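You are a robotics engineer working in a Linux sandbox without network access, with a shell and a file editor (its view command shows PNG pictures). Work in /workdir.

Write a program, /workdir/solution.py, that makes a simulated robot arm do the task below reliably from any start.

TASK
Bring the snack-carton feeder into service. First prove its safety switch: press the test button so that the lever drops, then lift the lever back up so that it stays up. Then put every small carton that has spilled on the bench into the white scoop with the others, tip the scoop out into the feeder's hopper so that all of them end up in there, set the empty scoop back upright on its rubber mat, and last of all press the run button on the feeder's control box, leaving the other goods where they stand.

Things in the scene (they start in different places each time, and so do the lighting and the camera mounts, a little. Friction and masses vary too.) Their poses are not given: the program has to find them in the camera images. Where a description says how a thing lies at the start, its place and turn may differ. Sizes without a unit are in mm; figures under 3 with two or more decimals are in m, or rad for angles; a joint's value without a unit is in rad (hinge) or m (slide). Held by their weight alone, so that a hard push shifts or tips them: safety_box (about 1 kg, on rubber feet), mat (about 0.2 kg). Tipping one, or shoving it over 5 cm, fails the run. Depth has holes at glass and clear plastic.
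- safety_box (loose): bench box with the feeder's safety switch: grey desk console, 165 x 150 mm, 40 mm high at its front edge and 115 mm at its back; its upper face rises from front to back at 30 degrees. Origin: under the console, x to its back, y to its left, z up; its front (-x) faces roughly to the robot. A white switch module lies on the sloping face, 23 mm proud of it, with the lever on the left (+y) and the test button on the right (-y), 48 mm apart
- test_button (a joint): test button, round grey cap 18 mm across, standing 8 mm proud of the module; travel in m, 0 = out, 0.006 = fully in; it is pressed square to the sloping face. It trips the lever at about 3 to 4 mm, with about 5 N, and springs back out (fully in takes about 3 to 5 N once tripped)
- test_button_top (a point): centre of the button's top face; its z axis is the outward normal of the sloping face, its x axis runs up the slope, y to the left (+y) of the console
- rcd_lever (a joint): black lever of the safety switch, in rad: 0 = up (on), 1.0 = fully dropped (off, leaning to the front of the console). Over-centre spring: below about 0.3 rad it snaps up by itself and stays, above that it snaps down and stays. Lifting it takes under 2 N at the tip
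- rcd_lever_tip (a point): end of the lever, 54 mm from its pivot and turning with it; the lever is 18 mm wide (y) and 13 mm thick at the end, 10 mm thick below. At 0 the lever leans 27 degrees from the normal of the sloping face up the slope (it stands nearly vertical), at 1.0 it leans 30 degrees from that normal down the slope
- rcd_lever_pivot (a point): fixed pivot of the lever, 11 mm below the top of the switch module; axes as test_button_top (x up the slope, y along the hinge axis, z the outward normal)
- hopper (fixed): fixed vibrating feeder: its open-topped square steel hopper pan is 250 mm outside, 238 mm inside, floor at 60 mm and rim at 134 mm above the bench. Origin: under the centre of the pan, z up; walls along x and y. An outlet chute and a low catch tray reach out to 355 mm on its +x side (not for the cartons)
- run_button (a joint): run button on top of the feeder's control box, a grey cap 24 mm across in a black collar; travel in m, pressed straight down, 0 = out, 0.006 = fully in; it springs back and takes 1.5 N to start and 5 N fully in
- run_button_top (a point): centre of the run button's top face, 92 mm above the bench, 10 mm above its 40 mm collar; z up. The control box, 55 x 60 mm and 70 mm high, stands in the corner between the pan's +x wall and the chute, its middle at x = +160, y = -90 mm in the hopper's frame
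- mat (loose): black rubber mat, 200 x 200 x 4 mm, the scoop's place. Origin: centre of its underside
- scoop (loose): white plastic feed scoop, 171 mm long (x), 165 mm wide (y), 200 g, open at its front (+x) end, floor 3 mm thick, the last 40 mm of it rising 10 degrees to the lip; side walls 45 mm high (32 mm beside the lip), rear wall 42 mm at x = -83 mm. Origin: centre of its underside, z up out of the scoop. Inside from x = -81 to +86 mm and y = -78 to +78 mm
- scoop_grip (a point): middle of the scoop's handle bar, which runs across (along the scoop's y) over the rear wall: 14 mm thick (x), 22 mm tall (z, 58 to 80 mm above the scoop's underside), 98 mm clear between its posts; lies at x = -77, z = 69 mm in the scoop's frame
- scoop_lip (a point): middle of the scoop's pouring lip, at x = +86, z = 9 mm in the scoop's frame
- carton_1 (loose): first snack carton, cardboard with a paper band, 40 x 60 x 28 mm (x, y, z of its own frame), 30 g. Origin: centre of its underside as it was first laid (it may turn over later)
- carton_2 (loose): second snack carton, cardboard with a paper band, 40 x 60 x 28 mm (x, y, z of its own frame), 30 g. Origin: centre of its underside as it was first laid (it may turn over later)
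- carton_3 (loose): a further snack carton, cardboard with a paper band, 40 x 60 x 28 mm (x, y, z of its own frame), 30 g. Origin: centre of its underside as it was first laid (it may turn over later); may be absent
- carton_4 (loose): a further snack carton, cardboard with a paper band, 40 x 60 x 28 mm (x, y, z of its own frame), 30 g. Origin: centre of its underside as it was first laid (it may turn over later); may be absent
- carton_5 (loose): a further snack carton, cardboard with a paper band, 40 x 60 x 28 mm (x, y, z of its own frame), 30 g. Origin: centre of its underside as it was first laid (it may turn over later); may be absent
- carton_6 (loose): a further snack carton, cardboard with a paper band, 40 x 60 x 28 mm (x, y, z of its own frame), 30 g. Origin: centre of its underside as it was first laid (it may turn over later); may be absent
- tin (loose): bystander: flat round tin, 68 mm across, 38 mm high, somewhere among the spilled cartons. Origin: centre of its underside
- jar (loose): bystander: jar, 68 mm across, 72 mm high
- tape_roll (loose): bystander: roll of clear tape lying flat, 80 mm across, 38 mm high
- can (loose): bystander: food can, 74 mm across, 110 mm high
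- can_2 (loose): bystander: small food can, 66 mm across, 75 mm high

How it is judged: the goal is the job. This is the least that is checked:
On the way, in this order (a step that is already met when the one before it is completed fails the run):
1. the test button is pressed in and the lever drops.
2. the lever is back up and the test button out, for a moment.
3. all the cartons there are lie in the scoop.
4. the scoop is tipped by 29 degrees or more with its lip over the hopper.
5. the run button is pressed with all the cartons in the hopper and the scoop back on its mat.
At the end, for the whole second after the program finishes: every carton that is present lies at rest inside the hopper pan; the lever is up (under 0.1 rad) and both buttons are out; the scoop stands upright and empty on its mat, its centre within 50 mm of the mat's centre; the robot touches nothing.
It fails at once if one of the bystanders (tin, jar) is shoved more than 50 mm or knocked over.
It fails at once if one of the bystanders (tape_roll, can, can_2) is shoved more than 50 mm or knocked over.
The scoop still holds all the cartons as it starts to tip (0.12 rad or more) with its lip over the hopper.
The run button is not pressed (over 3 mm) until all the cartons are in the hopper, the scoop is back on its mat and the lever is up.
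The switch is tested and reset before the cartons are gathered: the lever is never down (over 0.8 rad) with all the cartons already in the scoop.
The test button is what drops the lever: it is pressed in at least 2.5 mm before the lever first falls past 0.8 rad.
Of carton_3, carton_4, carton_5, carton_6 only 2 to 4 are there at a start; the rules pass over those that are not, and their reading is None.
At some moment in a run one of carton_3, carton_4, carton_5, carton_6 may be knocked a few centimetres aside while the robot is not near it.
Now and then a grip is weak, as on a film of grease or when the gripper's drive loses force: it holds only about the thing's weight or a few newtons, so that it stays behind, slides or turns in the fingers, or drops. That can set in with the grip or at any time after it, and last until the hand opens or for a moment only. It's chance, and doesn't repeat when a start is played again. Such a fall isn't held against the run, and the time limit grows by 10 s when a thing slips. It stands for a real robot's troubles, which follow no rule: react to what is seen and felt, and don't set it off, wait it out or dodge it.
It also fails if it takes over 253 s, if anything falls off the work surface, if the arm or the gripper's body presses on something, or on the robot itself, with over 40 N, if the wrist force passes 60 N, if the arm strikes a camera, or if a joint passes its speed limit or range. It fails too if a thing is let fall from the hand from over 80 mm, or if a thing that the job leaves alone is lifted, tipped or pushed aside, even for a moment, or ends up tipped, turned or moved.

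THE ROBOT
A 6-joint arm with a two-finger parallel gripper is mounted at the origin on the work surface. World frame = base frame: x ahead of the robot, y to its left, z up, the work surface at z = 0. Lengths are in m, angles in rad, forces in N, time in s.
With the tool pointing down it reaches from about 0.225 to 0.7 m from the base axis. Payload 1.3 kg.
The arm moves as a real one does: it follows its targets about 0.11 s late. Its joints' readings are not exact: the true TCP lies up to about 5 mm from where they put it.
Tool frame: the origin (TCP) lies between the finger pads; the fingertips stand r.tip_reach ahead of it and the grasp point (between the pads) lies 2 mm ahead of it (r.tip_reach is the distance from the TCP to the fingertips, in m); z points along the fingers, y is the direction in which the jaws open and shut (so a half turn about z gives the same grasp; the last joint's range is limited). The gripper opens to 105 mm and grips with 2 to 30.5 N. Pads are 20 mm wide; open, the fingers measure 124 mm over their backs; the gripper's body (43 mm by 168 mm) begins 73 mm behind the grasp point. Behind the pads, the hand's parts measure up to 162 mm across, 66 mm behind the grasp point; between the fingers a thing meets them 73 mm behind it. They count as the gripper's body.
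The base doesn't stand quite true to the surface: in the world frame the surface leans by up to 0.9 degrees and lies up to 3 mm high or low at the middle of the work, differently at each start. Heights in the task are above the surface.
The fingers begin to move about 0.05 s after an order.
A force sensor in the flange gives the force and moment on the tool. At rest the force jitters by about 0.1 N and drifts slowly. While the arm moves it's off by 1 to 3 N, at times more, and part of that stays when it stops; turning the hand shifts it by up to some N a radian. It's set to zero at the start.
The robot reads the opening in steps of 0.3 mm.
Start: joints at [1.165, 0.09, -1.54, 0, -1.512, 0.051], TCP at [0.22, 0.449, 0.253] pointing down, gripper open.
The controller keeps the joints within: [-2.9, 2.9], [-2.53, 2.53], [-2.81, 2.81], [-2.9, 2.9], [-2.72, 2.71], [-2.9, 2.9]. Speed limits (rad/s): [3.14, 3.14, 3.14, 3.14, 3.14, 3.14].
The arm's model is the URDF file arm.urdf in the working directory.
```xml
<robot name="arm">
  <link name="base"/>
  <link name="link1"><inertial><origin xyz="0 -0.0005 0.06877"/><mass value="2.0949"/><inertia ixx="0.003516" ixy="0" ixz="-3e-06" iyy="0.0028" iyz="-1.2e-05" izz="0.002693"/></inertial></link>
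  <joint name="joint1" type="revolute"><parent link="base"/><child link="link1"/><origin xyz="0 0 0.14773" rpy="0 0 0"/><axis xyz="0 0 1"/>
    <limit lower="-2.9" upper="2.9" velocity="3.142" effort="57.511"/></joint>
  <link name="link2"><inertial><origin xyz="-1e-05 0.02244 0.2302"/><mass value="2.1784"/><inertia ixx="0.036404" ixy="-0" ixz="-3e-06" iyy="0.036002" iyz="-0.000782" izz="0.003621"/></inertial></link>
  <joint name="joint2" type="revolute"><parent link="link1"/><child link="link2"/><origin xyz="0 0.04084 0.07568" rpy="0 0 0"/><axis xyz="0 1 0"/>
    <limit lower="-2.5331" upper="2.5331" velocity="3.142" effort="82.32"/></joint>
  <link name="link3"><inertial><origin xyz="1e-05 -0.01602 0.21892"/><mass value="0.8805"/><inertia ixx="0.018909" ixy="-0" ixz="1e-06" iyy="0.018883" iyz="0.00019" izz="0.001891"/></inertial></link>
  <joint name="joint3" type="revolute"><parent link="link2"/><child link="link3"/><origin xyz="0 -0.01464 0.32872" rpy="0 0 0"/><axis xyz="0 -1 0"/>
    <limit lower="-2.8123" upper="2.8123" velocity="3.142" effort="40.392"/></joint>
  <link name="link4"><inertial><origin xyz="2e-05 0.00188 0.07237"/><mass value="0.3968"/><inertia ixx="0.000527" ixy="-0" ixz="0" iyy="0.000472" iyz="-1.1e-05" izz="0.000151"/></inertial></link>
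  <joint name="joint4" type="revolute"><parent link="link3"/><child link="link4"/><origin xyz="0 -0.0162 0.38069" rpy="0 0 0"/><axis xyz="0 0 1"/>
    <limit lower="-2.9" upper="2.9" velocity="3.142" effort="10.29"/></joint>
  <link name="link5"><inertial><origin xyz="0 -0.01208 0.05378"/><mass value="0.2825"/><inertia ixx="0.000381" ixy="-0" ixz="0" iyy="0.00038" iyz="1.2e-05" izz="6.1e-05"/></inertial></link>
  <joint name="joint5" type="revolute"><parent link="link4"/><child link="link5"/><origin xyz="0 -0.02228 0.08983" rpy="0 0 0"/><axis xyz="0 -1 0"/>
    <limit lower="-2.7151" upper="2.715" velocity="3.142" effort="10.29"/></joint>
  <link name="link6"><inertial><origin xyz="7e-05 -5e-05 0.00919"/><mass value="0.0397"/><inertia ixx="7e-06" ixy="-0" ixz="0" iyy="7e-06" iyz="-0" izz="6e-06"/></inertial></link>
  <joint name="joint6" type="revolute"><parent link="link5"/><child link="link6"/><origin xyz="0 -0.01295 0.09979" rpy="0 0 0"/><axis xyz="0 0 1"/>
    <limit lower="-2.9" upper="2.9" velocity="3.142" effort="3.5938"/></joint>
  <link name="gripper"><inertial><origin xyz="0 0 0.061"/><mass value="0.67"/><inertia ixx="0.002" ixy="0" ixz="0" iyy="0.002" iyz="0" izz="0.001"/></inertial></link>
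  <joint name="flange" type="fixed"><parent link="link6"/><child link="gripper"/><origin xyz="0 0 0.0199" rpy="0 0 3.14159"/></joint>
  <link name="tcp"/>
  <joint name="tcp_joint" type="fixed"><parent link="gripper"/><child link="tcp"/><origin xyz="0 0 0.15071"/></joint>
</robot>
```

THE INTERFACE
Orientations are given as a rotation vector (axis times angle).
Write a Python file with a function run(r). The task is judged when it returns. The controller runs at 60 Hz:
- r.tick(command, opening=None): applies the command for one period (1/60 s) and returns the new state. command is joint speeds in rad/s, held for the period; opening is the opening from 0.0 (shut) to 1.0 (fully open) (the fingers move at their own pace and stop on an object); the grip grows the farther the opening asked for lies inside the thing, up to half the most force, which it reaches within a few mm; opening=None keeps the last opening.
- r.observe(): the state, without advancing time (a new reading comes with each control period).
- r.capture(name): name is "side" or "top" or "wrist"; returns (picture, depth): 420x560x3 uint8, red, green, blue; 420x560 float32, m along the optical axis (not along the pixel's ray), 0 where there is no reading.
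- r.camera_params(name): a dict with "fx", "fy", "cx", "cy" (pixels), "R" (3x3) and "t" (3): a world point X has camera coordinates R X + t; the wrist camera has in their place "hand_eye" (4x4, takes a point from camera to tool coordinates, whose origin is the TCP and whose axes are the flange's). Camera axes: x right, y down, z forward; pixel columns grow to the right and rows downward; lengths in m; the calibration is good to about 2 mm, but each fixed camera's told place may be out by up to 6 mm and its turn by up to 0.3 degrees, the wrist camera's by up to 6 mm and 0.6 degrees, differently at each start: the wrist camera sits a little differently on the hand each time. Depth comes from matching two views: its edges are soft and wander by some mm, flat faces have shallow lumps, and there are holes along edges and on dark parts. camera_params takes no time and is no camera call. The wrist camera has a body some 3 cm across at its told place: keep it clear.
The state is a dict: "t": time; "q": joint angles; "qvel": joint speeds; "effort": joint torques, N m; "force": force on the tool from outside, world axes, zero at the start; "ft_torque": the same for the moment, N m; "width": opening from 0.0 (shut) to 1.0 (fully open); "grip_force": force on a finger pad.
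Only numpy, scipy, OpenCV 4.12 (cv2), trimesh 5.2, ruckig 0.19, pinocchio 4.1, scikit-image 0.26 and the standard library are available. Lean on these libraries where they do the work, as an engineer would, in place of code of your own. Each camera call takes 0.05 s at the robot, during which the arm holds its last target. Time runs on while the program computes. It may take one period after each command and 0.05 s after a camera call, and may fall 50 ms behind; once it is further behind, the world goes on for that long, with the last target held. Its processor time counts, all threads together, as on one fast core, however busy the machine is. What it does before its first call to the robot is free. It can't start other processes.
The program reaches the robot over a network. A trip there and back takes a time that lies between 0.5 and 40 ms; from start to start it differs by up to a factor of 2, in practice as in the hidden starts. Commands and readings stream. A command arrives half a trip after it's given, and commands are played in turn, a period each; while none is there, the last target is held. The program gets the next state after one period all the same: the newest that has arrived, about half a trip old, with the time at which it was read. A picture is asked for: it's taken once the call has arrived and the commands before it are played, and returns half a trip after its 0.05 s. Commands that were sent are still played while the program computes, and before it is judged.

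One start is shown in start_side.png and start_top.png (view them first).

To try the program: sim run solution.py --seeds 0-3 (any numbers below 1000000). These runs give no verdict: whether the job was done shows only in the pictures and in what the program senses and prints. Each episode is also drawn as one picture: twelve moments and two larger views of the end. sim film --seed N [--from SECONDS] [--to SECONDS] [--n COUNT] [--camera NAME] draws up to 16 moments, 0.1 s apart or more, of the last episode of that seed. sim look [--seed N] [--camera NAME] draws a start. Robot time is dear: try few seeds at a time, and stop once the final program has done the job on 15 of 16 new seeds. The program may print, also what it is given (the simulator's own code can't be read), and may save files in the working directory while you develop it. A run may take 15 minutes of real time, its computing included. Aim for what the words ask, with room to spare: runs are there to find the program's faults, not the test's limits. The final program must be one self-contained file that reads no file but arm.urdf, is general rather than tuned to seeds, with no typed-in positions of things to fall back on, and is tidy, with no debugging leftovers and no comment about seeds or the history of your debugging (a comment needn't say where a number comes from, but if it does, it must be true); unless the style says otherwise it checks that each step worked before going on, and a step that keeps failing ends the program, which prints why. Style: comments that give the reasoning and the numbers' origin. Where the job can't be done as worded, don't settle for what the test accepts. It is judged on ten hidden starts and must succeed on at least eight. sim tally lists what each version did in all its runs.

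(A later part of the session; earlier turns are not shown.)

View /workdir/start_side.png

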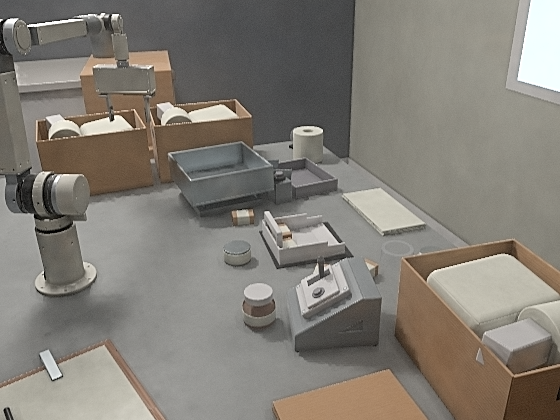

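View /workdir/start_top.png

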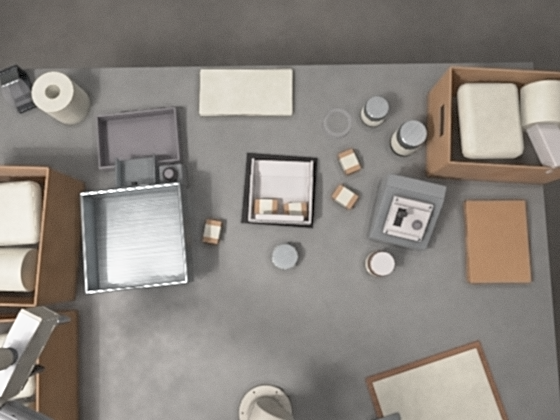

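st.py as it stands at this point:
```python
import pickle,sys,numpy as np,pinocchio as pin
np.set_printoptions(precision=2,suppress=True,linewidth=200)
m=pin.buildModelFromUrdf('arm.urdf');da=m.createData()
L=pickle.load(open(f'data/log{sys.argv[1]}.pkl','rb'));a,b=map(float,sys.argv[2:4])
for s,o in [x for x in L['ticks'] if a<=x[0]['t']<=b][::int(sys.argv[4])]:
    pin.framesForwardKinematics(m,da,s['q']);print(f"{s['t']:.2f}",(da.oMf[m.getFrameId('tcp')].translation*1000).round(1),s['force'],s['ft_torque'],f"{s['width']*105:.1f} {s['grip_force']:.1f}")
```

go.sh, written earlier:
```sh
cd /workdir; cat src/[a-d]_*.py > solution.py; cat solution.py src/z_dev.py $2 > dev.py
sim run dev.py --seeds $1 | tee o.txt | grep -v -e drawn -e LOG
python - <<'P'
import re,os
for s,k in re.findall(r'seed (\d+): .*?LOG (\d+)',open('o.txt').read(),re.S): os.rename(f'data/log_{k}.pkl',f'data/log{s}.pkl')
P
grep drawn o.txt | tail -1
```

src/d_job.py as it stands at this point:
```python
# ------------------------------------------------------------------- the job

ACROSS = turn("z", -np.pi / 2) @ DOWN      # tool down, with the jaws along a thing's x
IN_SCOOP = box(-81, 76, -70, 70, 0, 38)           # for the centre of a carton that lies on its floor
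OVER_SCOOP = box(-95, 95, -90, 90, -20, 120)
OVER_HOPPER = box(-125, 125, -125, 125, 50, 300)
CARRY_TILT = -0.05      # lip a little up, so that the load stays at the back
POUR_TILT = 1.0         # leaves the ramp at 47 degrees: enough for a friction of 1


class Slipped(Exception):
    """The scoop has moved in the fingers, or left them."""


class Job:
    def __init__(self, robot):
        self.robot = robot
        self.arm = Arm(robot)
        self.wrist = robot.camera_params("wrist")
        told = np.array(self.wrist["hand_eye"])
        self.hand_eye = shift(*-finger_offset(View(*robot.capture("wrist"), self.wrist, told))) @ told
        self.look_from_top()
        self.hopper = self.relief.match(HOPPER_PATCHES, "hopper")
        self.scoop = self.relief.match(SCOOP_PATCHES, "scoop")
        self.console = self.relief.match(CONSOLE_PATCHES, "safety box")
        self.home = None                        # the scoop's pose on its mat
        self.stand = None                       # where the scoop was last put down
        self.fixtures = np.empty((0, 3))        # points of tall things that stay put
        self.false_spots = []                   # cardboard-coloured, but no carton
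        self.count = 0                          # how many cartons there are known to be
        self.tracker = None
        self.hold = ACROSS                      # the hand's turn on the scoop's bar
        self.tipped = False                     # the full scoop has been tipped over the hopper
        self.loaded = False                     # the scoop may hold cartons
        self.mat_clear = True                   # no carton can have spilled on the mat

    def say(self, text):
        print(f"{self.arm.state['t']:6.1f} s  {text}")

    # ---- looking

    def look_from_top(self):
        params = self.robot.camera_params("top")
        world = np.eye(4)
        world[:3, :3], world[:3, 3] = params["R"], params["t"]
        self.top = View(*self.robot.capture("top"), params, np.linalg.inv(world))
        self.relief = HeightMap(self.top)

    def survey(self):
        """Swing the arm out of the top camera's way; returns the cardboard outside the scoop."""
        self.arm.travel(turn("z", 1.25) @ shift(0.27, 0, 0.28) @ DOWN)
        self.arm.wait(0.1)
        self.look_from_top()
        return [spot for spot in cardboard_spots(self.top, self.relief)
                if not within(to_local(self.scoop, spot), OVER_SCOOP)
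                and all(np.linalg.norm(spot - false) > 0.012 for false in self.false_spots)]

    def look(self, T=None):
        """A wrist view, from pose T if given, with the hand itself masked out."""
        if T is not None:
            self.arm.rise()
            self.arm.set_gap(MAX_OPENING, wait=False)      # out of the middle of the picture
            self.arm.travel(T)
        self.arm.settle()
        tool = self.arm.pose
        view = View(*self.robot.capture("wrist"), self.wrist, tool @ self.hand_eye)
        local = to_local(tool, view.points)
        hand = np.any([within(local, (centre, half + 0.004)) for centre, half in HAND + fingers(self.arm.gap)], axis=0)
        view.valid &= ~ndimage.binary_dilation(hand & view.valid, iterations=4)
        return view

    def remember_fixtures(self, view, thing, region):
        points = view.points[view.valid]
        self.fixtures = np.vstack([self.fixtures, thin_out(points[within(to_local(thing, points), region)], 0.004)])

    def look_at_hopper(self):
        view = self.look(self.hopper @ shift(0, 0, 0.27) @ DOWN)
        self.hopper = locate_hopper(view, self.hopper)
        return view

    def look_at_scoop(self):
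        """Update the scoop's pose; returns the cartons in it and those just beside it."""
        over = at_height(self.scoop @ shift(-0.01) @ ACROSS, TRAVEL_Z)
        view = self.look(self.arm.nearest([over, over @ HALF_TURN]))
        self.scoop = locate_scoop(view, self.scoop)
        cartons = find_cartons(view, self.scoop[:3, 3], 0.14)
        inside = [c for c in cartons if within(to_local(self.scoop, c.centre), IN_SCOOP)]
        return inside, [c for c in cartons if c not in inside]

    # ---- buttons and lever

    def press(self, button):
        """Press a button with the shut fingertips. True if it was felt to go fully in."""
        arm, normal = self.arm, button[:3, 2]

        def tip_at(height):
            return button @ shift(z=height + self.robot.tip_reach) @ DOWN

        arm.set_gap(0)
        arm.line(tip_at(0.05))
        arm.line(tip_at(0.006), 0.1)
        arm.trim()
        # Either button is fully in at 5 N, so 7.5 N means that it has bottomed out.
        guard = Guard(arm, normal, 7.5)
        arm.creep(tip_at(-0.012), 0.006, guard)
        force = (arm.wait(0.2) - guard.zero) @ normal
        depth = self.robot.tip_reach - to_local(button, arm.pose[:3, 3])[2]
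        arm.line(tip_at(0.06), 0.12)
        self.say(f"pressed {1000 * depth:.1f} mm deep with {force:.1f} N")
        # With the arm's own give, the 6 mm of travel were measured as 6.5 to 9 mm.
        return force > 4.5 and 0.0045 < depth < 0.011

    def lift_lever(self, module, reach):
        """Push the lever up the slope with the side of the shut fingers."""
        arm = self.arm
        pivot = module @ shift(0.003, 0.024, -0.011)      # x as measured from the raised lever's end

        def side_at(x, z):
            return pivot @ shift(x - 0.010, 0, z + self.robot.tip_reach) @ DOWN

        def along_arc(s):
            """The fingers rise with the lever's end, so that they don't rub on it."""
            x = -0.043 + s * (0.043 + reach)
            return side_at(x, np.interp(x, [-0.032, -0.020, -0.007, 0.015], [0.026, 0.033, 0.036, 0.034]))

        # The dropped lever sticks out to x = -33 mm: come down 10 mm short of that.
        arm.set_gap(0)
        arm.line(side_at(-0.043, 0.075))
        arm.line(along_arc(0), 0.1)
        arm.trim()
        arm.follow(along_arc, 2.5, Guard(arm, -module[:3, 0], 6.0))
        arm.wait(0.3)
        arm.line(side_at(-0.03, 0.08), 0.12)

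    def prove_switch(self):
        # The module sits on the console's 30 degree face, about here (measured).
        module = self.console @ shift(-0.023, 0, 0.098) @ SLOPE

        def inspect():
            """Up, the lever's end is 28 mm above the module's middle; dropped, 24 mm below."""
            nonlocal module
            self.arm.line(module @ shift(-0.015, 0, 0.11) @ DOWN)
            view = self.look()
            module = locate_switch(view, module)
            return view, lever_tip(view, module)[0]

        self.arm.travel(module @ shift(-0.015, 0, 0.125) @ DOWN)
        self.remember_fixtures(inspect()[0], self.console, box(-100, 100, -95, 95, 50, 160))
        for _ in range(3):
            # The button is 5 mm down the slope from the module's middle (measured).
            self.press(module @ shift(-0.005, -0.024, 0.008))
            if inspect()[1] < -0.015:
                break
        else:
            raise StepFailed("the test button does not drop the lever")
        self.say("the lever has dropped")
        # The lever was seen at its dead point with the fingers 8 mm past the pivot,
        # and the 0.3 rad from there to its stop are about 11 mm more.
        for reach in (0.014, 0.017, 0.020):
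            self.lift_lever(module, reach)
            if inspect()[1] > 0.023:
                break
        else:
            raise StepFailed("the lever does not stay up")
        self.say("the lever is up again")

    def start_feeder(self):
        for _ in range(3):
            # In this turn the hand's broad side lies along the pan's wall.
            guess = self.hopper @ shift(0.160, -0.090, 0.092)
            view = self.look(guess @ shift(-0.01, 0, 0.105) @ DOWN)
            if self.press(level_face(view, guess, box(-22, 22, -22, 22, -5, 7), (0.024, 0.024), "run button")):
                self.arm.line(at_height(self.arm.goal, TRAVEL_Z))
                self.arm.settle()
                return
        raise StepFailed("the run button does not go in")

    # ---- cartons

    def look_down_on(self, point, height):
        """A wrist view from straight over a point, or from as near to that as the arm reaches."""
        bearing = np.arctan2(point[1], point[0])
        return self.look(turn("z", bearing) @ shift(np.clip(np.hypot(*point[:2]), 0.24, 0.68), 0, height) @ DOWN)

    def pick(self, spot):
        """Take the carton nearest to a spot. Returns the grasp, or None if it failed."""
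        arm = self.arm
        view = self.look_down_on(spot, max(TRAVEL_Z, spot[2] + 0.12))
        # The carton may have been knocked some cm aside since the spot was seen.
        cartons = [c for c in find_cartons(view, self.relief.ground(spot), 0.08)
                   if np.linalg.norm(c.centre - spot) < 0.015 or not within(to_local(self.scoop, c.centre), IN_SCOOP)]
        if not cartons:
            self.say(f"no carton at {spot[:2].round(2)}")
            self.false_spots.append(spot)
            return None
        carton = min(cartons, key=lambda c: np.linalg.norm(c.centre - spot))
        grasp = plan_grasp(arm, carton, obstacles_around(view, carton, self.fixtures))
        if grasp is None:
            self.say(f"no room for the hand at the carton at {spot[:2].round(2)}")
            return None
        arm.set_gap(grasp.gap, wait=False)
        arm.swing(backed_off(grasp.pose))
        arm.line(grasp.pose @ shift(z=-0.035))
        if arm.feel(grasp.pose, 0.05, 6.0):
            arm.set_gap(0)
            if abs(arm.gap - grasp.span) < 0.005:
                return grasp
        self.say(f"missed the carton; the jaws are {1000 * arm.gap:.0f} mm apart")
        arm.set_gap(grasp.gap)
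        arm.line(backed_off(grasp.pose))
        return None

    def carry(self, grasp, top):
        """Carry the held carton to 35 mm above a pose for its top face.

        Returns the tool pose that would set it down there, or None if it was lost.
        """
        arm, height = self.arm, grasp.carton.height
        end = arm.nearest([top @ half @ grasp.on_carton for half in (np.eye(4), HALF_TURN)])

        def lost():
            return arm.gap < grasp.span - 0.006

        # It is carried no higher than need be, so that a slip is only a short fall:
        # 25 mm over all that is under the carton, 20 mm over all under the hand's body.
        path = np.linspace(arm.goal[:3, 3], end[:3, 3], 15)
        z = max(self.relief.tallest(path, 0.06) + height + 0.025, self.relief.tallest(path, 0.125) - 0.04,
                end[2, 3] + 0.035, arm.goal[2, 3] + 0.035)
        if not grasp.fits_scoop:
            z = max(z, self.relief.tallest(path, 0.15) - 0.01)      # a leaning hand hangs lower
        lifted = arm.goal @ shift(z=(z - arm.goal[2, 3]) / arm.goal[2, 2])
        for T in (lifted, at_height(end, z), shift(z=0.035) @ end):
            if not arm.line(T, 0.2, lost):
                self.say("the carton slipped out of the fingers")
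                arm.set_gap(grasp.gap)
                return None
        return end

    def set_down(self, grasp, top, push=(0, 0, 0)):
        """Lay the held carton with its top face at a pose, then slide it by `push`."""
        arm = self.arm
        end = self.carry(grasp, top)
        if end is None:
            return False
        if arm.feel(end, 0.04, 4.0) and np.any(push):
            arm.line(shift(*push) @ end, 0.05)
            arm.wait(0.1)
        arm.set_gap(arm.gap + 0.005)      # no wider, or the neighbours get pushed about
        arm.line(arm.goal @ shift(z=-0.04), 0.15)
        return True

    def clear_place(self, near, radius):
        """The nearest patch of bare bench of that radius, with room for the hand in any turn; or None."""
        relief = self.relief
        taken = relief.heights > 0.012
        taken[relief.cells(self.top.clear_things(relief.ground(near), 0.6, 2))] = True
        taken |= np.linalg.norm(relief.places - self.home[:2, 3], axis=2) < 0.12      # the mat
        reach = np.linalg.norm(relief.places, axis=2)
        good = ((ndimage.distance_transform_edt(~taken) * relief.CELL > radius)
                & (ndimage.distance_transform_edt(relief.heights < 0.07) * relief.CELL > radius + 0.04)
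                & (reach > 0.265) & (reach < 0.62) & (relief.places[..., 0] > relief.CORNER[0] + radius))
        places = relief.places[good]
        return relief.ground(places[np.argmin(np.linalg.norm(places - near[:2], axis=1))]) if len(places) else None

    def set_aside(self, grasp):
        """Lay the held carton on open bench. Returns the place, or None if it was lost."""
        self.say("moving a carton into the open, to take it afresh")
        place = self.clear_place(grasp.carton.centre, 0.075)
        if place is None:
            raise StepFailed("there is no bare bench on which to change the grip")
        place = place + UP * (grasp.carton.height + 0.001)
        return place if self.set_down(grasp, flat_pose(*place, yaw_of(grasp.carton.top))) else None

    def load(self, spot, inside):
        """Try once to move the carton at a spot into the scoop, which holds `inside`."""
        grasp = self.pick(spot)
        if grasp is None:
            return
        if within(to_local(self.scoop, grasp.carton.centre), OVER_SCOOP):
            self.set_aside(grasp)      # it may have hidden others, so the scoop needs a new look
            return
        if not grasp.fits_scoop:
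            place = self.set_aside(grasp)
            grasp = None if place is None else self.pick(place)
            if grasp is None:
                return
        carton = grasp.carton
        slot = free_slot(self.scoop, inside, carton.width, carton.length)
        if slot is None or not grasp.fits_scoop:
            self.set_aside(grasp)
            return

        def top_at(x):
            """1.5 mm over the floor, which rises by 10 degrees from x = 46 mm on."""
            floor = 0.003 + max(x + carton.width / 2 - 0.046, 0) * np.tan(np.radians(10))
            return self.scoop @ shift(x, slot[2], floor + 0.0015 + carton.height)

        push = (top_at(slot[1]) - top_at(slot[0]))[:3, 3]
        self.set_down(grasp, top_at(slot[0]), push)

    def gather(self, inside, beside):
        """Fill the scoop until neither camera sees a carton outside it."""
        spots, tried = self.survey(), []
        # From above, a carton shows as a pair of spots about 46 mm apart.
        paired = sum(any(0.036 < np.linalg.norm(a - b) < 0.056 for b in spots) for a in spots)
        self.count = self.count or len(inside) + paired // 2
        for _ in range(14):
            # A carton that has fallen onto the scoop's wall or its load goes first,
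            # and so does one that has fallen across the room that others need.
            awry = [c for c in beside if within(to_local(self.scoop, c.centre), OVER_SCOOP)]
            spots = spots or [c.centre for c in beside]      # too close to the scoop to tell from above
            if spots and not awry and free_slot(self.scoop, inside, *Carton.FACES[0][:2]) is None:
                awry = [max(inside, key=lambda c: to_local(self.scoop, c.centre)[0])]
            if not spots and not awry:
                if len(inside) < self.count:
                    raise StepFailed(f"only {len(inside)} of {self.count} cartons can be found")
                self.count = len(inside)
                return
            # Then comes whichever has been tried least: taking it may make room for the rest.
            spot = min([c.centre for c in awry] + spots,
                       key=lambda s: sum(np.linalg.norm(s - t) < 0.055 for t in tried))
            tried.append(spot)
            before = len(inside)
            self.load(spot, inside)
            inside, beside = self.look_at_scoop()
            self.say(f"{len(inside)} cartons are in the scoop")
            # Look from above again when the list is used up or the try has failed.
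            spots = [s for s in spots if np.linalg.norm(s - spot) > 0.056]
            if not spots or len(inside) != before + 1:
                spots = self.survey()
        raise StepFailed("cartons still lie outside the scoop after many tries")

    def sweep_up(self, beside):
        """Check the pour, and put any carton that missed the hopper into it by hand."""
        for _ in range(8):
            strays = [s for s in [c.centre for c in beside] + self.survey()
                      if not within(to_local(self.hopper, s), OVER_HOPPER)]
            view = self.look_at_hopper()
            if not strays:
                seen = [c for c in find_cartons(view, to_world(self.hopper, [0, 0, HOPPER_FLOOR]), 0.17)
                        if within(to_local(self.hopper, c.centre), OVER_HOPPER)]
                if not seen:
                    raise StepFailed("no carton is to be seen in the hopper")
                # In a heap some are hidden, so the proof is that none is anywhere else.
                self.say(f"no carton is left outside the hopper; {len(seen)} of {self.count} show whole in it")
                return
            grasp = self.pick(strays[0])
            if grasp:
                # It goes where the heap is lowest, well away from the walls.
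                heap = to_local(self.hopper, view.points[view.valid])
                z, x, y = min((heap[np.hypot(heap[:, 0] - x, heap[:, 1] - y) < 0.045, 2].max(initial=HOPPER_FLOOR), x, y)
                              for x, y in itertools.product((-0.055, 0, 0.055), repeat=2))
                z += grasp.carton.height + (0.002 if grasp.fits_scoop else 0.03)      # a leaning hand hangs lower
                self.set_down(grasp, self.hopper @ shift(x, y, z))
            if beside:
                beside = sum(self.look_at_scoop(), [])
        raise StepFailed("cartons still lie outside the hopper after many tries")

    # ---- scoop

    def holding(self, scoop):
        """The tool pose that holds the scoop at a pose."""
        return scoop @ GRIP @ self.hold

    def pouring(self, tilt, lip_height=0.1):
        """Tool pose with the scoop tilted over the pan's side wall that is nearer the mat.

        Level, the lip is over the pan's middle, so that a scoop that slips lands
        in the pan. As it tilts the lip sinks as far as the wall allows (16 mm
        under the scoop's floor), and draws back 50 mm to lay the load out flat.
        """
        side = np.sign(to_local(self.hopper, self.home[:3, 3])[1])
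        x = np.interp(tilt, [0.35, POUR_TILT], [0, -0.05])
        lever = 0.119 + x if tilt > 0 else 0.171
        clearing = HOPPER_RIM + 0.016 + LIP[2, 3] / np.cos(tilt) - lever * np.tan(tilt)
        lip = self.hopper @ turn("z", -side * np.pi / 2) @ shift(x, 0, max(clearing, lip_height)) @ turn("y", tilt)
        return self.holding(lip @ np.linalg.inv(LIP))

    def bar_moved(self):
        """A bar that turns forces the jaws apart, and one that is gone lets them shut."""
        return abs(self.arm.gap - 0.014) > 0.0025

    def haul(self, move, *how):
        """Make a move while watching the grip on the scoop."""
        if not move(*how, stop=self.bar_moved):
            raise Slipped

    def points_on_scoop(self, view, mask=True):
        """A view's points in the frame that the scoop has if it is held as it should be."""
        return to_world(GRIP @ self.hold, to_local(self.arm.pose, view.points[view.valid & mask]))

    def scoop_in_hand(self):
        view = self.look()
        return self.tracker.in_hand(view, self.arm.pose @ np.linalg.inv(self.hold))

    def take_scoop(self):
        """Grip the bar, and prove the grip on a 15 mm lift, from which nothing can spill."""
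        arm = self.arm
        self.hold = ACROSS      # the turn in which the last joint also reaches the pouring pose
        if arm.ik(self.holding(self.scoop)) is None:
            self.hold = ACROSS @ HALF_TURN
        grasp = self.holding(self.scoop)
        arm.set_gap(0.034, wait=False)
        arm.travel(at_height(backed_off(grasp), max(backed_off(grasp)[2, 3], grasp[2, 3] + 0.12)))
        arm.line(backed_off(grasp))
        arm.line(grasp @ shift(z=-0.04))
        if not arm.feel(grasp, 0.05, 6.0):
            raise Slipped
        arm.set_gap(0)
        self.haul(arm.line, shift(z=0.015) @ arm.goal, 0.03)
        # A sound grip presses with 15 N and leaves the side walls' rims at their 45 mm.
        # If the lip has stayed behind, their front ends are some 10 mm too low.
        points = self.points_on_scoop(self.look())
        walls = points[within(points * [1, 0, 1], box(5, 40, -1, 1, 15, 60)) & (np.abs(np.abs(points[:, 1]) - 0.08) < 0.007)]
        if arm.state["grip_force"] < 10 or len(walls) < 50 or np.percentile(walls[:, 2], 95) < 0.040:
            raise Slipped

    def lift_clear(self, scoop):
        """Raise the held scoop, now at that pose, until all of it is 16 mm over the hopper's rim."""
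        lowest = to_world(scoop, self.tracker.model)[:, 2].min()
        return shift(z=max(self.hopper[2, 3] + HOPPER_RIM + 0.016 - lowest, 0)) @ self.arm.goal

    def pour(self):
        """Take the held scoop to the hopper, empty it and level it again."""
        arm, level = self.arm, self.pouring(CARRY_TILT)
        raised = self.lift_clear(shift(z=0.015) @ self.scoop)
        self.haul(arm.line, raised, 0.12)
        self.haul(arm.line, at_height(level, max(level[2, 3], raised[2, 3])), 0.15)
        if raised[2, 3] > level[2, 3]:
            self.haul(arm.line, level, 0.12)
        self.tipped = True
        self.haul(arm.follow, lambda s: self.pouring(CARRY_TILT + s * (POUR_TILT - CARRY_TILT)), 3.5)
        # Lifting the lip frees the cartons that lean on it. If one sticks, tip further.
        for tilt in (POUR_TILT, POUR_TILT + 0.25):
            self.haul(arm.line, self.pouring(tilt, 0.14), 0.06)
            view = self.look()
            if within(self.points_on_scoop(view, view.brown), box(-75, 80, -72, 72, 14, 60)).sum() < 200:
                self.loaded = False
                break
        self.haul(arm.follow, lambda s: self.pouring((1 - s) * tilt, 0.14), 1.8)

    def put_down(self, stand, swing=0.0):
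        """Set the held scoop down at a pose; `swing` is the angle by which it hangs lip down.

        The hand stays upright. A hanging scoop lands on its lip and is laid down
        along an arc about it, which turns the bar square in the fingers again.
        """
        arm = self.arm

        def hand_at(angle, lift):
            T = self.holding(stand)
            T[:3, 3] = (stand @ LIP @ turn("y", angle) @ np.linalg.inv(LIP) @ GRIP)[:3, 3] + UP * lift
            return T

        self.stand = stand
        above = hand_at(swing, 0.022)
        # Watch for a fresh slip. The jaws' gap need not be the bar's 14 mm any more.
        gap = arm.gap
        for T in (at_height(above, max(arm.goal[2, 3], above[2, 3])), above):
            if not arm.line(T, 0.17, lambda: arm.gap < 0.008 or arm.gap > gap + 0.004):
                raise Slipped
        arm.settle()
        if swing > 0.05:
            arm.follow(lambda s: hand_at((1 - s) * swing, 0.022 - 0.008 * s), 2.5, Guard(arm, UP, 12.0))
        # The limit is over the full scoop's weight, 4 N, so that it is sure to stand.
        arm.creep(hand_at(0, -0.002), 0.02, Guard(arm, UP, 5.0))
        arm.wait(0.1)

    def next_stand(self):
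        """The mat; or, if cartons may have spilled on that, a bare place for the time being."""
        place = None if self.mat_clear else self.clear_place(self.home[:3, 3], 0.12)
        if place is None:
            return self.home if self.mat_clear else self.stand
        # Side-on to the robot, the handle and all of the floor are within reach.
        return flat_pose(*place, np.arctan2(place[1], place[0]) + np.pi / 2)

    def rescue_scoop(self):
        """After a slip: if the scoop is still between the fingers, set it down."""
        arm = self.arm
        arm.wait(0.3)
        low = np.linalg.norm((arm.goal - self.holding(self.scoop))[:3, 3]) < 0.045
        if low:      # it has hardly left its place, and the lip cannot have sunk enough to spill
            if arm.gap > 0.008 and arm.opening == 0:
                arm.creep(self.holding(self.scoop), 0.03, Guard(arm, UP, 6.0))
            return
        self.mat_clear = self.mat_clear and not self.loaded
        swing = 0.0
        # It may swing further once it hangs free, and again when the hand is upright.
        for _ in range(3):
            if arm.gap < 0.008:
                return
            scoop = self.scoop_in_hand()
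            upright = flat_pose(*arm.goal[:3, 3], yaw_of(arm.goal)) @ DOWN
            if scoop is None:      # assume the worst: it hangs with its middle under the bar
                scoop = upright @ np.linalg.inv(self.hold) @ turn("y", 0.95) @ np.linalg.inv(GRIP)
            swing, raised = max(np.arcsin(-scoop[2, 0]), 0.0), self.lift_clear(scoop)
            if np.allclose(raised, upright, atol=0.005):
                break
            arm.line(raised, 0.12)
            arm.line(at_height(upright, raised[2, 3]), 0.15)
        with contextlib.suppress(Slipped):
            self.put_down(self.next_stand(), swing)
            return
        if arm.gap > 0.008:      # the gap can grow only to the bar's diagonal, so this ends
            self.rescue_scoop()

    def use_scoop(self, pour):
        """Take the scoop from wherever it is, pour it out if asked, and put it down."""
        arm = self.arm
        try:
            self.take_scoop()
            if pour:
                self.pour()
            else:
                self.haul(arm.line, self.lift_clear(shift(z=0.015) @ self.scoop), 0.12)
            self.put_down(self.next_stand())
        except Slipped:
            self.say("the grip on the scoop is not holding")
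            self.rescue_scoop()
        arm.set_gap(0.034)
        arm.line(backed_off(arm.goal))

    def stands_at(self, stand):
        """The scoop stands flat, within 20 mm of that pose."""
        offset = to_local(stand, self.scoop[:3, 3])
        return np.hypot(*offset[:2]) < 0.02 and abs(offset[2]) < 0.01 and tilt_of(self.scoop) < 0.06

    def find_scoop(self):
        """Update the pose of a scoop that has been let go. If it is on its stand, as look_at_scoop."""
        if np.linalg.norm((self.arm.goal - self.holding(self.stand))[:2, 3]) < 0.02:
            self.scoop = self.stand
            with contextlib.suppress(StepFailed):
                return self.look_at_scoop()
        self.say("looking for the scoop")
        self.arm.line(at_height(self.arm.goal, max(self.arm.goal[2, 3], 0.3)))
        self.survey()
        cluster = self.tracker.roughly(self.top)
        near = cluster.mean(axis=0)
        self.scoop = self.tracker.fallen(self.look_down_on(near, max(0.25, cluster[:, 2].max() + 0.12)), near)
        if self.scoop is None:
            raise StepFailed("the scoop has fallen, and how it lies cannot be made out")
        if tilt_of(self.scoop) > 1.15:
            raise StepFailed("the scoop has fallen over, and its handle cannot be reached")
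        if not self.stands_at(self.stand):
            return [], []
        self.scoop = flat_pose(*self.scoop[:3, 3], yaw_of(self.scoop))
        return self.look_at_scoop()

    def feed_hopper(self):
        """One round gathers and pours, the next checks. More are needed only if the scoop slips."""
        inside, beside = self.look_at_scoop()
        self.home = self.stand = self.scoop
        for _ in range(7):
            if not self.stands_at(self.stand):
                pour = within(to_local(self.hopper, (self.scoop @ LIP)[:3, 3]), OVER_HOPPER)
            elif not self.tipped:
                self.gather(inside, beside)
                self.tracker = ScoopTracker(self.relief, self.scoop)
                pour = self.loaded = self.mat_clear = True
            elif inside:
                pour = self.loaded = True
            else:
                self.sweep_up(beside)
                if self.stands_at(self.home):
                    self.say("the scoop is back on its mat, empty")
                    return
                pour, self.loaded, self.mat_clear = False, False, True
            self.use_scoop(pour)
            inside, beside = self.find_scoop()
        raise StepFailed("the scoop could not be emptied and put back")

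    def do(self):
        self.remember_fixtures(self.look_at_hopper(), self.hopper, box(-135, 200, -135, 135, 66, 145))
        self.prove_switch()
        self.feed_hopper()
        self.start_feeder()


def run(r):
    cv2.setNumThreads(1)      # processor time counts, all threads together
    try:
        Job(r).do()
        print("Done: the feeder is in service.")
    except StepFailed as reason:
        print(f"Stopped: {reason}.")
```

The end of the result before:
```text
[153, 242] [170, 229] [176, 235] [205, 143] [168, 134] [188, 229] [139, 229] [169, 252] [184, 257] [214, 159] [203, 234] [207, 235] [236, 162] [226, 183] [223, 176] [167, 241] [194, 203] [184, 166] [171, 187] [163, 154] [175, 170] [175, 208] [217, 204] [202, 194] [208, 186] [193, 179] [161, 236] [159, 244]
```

```bash
cd /workdir; time bash go.sh 0-3 src/inj1.py | grep -v '  grasp.* 0.4  '
```

```text
seed 0: ran (94.63 s, 2.91 s of it while the program computed)
  peaks (forces smoothed over 0.04 s; joint_speed as a share of its limit): {'wrist_N': 10.46, 'joint_speed': 0.72}
  printed:
      18.0 s  3 cartons are in the scoop
        grasp [0.4698 0.1958 0.0184] 0.04 0.06 [ 4.8154  0.06    0.0111 -0.9659]
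      24.6 s  moving a carton into the open, to take it afresh
      42.1 s  4 cartons are in the scoop
      56.1 s  5 cartons are in the scoop
        rim 3018 0.0419
        INJECT pour 69.8 -0.5
        left 0
      85.2 s  no carton is left outside the hopper; 5 of 5 show whole in it
      85.2 s  the scoop is back on its mat, empty
      92.6 s  pressed 7.8 mm deep with 9.0 N
    Done: the feeder is in service.
seed 1: ran (92.17 s, 3.45 s of it while the program computed)
  peaks (forces smoothed over 0.04 s; joint_speed as a share of its limit): {'wrist_N': 10.54, 'joint_speed': 0.72}
  printed:
      17.5 s  3 cartons are in the scoop
      29.8 s  4 cartons are in the scoop
      43.0 s  5 cartons are in the scoop
        rim 2003 0.0328
      51.2 s  the grip on the scoop is not holding
        rim 2535 0.0441
        left 0
        INJECT put_down 73.5 -0.2
      83.1 s  no carton is left outside the hopper; 5 of 5 show whole in it
      83.1 s  the scoop is back on its mat, empty
      90.2 s  pressed 6.6 mm deep with 9.1 N
    Done: the feeder is in service.
seed 2: ran (69.95 s, 2.01 s of it while the program computed)
  peaks (forces smoothed over 0.04 s; joint_speed as a share of its limit): {'wrist_N': 11.17, 'joint_speed': 0.72}
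  printed:
      18.5 s  3 cartons are in the scoop
      32.1 s  4 cartons are in the scoop
        INJECT take_scoop 34.3 -0.5
        rim 2691 0.0443
        INJECT pour 40.8 -0.7
        left 0
      60.7 s  no carton is left outside the hopper; 4 of 4 show whole in it
      60.7 s  the scoop is back on its mat, empty
      67.9 s  pressed 6.9 mm deep with 8.9 N
    Done: the feeder is in service.
seed 3: ran (85.2 s, 2.98 s of it while the program computed)
  peaks (forces smoothed over 0.04 s; joint_speed as a share of its limit): {'wrist_N': 10.81, 'joint_speed': 0.71}
  printed:
      19.0 s  3 cartons are in the scoop
      31.6 s  4 cartons are in the scoop
      45.0 s  5 cartons are in the scoop
        rim 2386 0.0461
        INJECT pour 56.1 -0.4
        left 0
      75.7 s  no carton is left outside the hopper; 5 of 5 show whole in it
      75.7 s  the scoop is back on its mat, empty
      83.2 s  pressed 7.0 mm deep with 8.8 N
    Done: the feeder is in service.
4 run
seed 3 drawn, picture: /workdir/pics/film_48_3.png

real	1m47.428s
user	0m0.077s
sys	0m0.046s
```

```bash
cd /workdir; python st.py 1 49.6 52.6 10; echo; python st.py 1 73.3 75 20;echo; python st.py 2 40.5 42 20; echo; python st.py 3 56 56.8 8
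```

```text
49.60 [544.6  56.6  65.1] [-8.56  8.42  0.52] [ 0.03  0.05 -0.18] 34.0 0.0
49.77 [544.8  56.6  63.6] [-8.39  7.2   0.95] [ 0.02  0.05 -0.18] 34.0 0.0
49.93 [544.9  56.6  63.6] [-8.06  7.12  0.84] [ 0.02  0.05 -0.17] 20.0 0.0
50.10 [545.1  56.7  63.6] [-8.71  7.93  1.48] [ 0.14  0.2  -0.17] 14.0 15.2
50.27 [545.1  56.7  63.6] [-8.51  7.39  0.65] [ 0.06  0.06 -0.13] 14.0 3.8
50.43 [544.3  56.6  63.7] [-6.34  8.31  1.07] [ 0.06 -0.22 -0.13] 14.0 3.8
50.60 [542.   56.2  65.7] [-6.02  6.92 -0.29] [ 0.02 -0.17 -0.15] 14.0 3.8
50.77 [542.3  56.3  73. ] [-9.5   7.56 -0.64] [ 0.07  0.39 -0.15] 14.0 3.8
50.93 [543.4  56.4  76.4] [-8.23  8.59 -3.21] [ 0.06  0.23 -0.17] 14.0 15.3
51.10 [543.7  56.5  76.8] [-7.99  8.51 -3.87] [ 0.05  0.24 -0.17] 14.0 15.3
51.32 [544.6  56.6  78.2] [-8.29  7.84 -3.36] [ 0.06  0.23 -0.18] 14.0 15.3
51.48 [544.7  56.6  78.4] [-8.61  8.16 -3.87] [ 0.06  0.23 -0.18] 14.0 15.3
51.65 [544.8  56.6  78.5] [-8.96  8.13 -3.88] [ 0.05  0.24 -0.18] 14.0 15.3
51.82 [544.8  56.6  78.5] [-8.63  7.85 -4.07] [ 0.06  0.24 -0.18] 14.0 15.3
51.98 [546.8  57.   78.5] [-8.59  7.8  -3.28] [ 0.05  0.27 -0.18] 14.0 15.3
52.15 [548.6  57.2  75.8] [-9.64  7.59  9.87] [-0.07  0.64 -0.15] 14.0 15.4
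52.32 [547.5  57.   70.8] [-7.96  7.61  0.09] [ 0.04  0.05 -0.16] 30.8 0.0
52.48 [545.8  56.7  68. ] [-8.44  8.42  0.13] [ 0.04  0.05 -0.18] 34.0 0.0

73.30 [451.7 161.  211.3] [-6.71  1.31 -1.88] [-0.06  0.09 -0.06] 14.0 15.3
73.63 [483.2 125.8 211.4] [-9.92  4.68 -0.81] [-0.05  0.1  -0.1 ] 14.0 15.3
73.97 [515.9  88.8 211.5] [-9.16  7.27 -1.68] [-0.    0.12 -0.15] 14.0 7.0
74.30 [537.6  64.1 211.4] [-8.97  7.85 -1.79] [ 0.02  0.13 -0.18] 14.0 7.0
74.63 [544.3  57.3 211.1] [-8.54  8.04 -1.76] [ 0.04  0.13 -0.19] 14.0 7.0
74.97 [547.   57.7 198.4] [-9.25  8.6  -0.46] [ 0.04  0.13 -0.18] 14.0 7.0

40.50 [487.7  52.8 107.2] [-5.11  1.5  -4.31] [ 0.02  0.1  -0.01] 14.0 15.3
40.83 [488.3  52.9 164.8] [-3.79  0.64 -3.08] [0.03 0.09 0.01] 14.0 15.3
41.17 [488.5  52.9 207.5] [-4.47  0.77 -3.12] [0.03 0.09 0.  ] 14.0 15.3
41.50 [487.9  52.8 213. ] [-3.9   0.82 -3.67] [ 0.02  0.09 -0.  ] 14.0 15.3
41.83 [486.2  57.4 215.6] [-4.21  0.14 -3.65] [ 0.    0.1  -0.01] 14.0 15.3

56.01 [498.1 -18.6 208.4] [-0.09 -3.82 -2.62] [-0.06  0.18 -0.01] 14.0 15.2
56.14 [488.9  -9.2 208.4] [-1.51 -2.94 -5.48] [-0.08  0.19 -0.01] 14.0 15.2
56.27 [478.7   1.1 208.5] [-1.44 -3.2  -4.17] [-0.13  0.19 -0.02] 14.0 13.9
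56.41 [467.7  12.3 208.5] [-0.47 -3.07 -3.29] [-0.16  0.17 -0.02] 14.0 13.5
56.54 [456.4  23.8 208.6] [-1.46 -2.15 -4.46] [-0.17  0.16 -0.02] 14.0 13.5
56.67 [445.3  35.4 208.7] [-1.09 -3.15 -3.77] [-0.2   0.14 -0.02] 14.0 13.5
```

```bash
cd /workdir; python - <<'E'
s=open('src/d_job.py').read()
def rep(a,b):
    global s
    assert a in s,a
    s=s.replace(a,b)
rep('''

class Slipped''','''# The pads reach 31 mm below the top of the bar. With that much room under it, a
# scoop that slides down in the fingers hits nothing as long as it is held at all.
SLIDE = 0.031


class Slipped''')
rep("as far as the wall allows (16 mm\n        under the scoop's floor), and","as far as the wall allows,\n        and")
rep("HOPPER_RIM + 0.016","HOPPER_RIM + SLIDE")
rep('''Raise the held scoop, now at that pose, until all of it is 16 mm over the hopper's rim.''','''The tool pose that takes all of the held scoop, now at that pose, up over the hopper's rim.''')
rep("hand_at(swing, 0.022)","hand_at(swing, SLIDE)");rep("0.022 - 0.008 * s","SLIDE - 0.017 * s")
a=s.index("        self.haul(arm.line, shift(z=0.015) @ arm.goal");b=s.index("    def lift_clear")
s=s[:a]+'''        before = self.rim_height()
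        self.haul(arm.line, shift(z=0.015) @ arm.goal, 0.03)
        # If the scoop or its lip has stayed behind, the rims have sunk by 10 mm or more.
        if not self.rim_height() > before - 0.005 or self.grip_failing():
            raise Slipped

'''+s[b:]
rep('''    def scoop_in_hand(self):''','''    def rim_height(self):
        """Height of the side walls' front ends, relative to the hand; NaN if they are not there."""
        x, y, z = self.points_on_scoop(self.look()).T
        wall = within(np.c_[x, np.abs(y), z], box(5, 40, 73, 87, 15, 60))
        return np.percentile(z[wall], 95) if wall.sum() > 50 else np.nan

    def scoop_in_hand(self):''')
rep('''    def haul(self, move, *how):
        """Make a move while watching the grip on the scoop."""
        if not move(*how, stop=self.bar_moved):''','''    def grip_failing(self):
        """A sound grip presses with 15 N."""
        return self.bar_moved() or self.arm.state["grip_force"] < 8

    def haul(self, move, *how, watch=None):
        """Make a move while watching the grip on the scoop."""
        if not move(*how, stop=watch or self.bar_moved):''')
rep('''        """Grip the bar, and prove the grip on a 15 mm lift, from which nothing can spill."""''','''        """Grip the bar, prove the grip on a 15 mm lift, from which nothing can spill, and lift clear."""''')
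rep('''or self.grip_failing():
            raise Slipped
''','''or self.grip_failing():
            raise Slipped
        # Up to here a fading grip is reason to go back down. Later, going on is the shorter way.
        self.haul(arm.line, self.lift_clear(shift(z=0.015) @ self.scoop), 0.12, watch=self.grip_failing)
''')
rep('''        arm, level = self.arm, self.pouring(CARRY_TILT)
        raised = self.lift_clear(shift(z=0.015) @ self.scoop)
        self.haul(arm.line, raised, 0.12)
''','''        arm, raised, level = self.arm, self.arm.goal, self.pouring(CARRY_TILT)
''')
rep('''            else:
                self.haul(arm.line, self.lift_clear(shift(z=0.015) @ self.scoop), 0.12)
''','')
a=s.index("        arm.wait(0.3)\n        low =");b=s.index("        self.mat_clear = self.mat_clear and")
s=s[:a]+'''        origin = self.holding(self.scoop)
        dx, dy, dz = (arm.goal - origin)[:3, 3]
        if arm.opening > 0:      # the hand never got to shut
            return
        if np.hypot(dx, dy) < 0.005 and (dz < 0.045 or not self.bar_moved()):
            # Still level or still low, so nothing has spilled: straight back down.
            arm.line(shift(z=min(dz, SLIDE)) @ origin)
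            arm.settle()
            if arm.gap > 0.008:
                arm.creep(origin, 0.02, Guard(arm, UP, 5.0))
            return
        arm.wait(0.3)      # time for it to finish its swing or its fall
'''+s[b:]
rep("IN_SCOOP = box(-81, 76,","IN_SCOOP = box(-81, 74,")
open('src/d_job.py','w').write(s)
import re
s=open('src/inj1.py').read()
s=re.sub(r'PLAN = .*',"PLAN = {46331: [('pour', 1, 4.3, 30, -.05)], 24460: [('pour', 1, 0.1, 30, -.07)], 58483: [('pour', 1, 0.3, .12, 17)], 35234: [('pour', 1, 1.2, 1.5, -.04)]}",s)
open('src/inj1.py','w').write(s)
E
time bash go.sh 0-3 src/inj1.py | grep -v '  grasp.* 0.4  '
```

```text
seed 0: ran (95.31 s, 2.92 s of it while the program computed)
  peaks (forces smoothed over 0.04 s; joint_speed as a share of its limit): {'wrist_N': 11.29, 'joint_speed': 0.72}
  printed:
      18.0 s  3 cartons are in the scoop
        grasp [0.4716 0.1958 0.0183] 0.04 0.06 [ 4.8154  0.06    0.0117 -0.9659]
      24.6 s  moving a carton into the open, to take it afresh
      42.1 s  4 cartons are in the scoop
      55.6 s  5 cartons are in the scoop
        rim 2943 0.0458
        rim 2878 0.0452
        INJECT pour 69.7 -0.05
        left 0
      85.8 s  no carton is left outside the hopper; 5 of 5 show whole in it
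      85.8 s  the scoop is back on its mat, empty
      93.3 s  pressed 7.8 mm deep with 8.7 N
    Done: the feeder is in service.
seed 1: ran (81.9 s, 2.89 s of it while the program computed)
  peaks (forces smoothed over 0.04 s; joint_speed as a share of its limit): {'wrist_N': 10.56, 'joint_speed': 0.71}
  printed:
      17.5 s  3 cartons are in the scoop
      29.7 s  4 cartons are in the scoop
      43.1 s  5 cartons are in the scoop
        rim 2232 0.0447
        rim 2212 0.0446
        INJECT pour 52.9 -0.07
        left 0
      72.7 s  no carton is left outside the hopper; 5 of 5 show whole in it
      72.7 s  the scoop is back on its mat, empty
      79.9 s  pressed 6.6 mm deep with 9.1 N
    Done: the feeder is in service.
seed 2: ran (96.67 s, 2.77 s of it while the program computed)
  peaks (forces smoothed over 0.04 s; joint_speed as a share of its limit): {'wrist_N': 11.05, 'joint_speed': 0.73}
  printed:
      18.1 s  3 cartons are in the scoop
      31.7 s  4 cartons are in the scoop
        rim 2233 0.0444
        rim 2219 0.0443
        INJECT pour 41.6 17
      41.8 s  the grip on the scoop is not holding
        rim 2815 0.0449
        rim 2767 0.0445
        rim 2661 0.045
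        rim 2650 0.0443
        left 0
      87.4 s  no carton is left outside the hopper; 4 of 4 show whole in it
      87.4 s  the scoop is back on its mat, empty
      94.6 s  pressed 6.9 mm deep with 8.7 N
    Done: the feeder is in service.
seed 3: ran (86.39 s, 3.2 s of it while the program computed)
  peaks (forces smoothed over 0.04 s; joint_speed as a share of its limit): {'wrist_N': 10.0, 'joint_speed': 0.71}
  printed:
      19.1 s  3 cartons are in the scoop
      31.5 s  4 cartons are in the scoop
      44.9 s  5 cartons are in the scoop
        rim 2459 0.0471
        rim 2449 0.0459
        INJECT pour 56.7 -0.04
        left 0
      76.8 s  no carton is left outside the hopper; 5 of 5 show whole in it
      76.8 s  the scoop is back on its mat, empty
      84.4 s  pressed 6.9 mm deep with 9.0 N
    Done: the feeder is in service.
4 run
seed 3 drawn, picture: /workdir/pics/film_52_3.png

real	1m43.067s
user	0m0.067s
sys	0m0.058s
```

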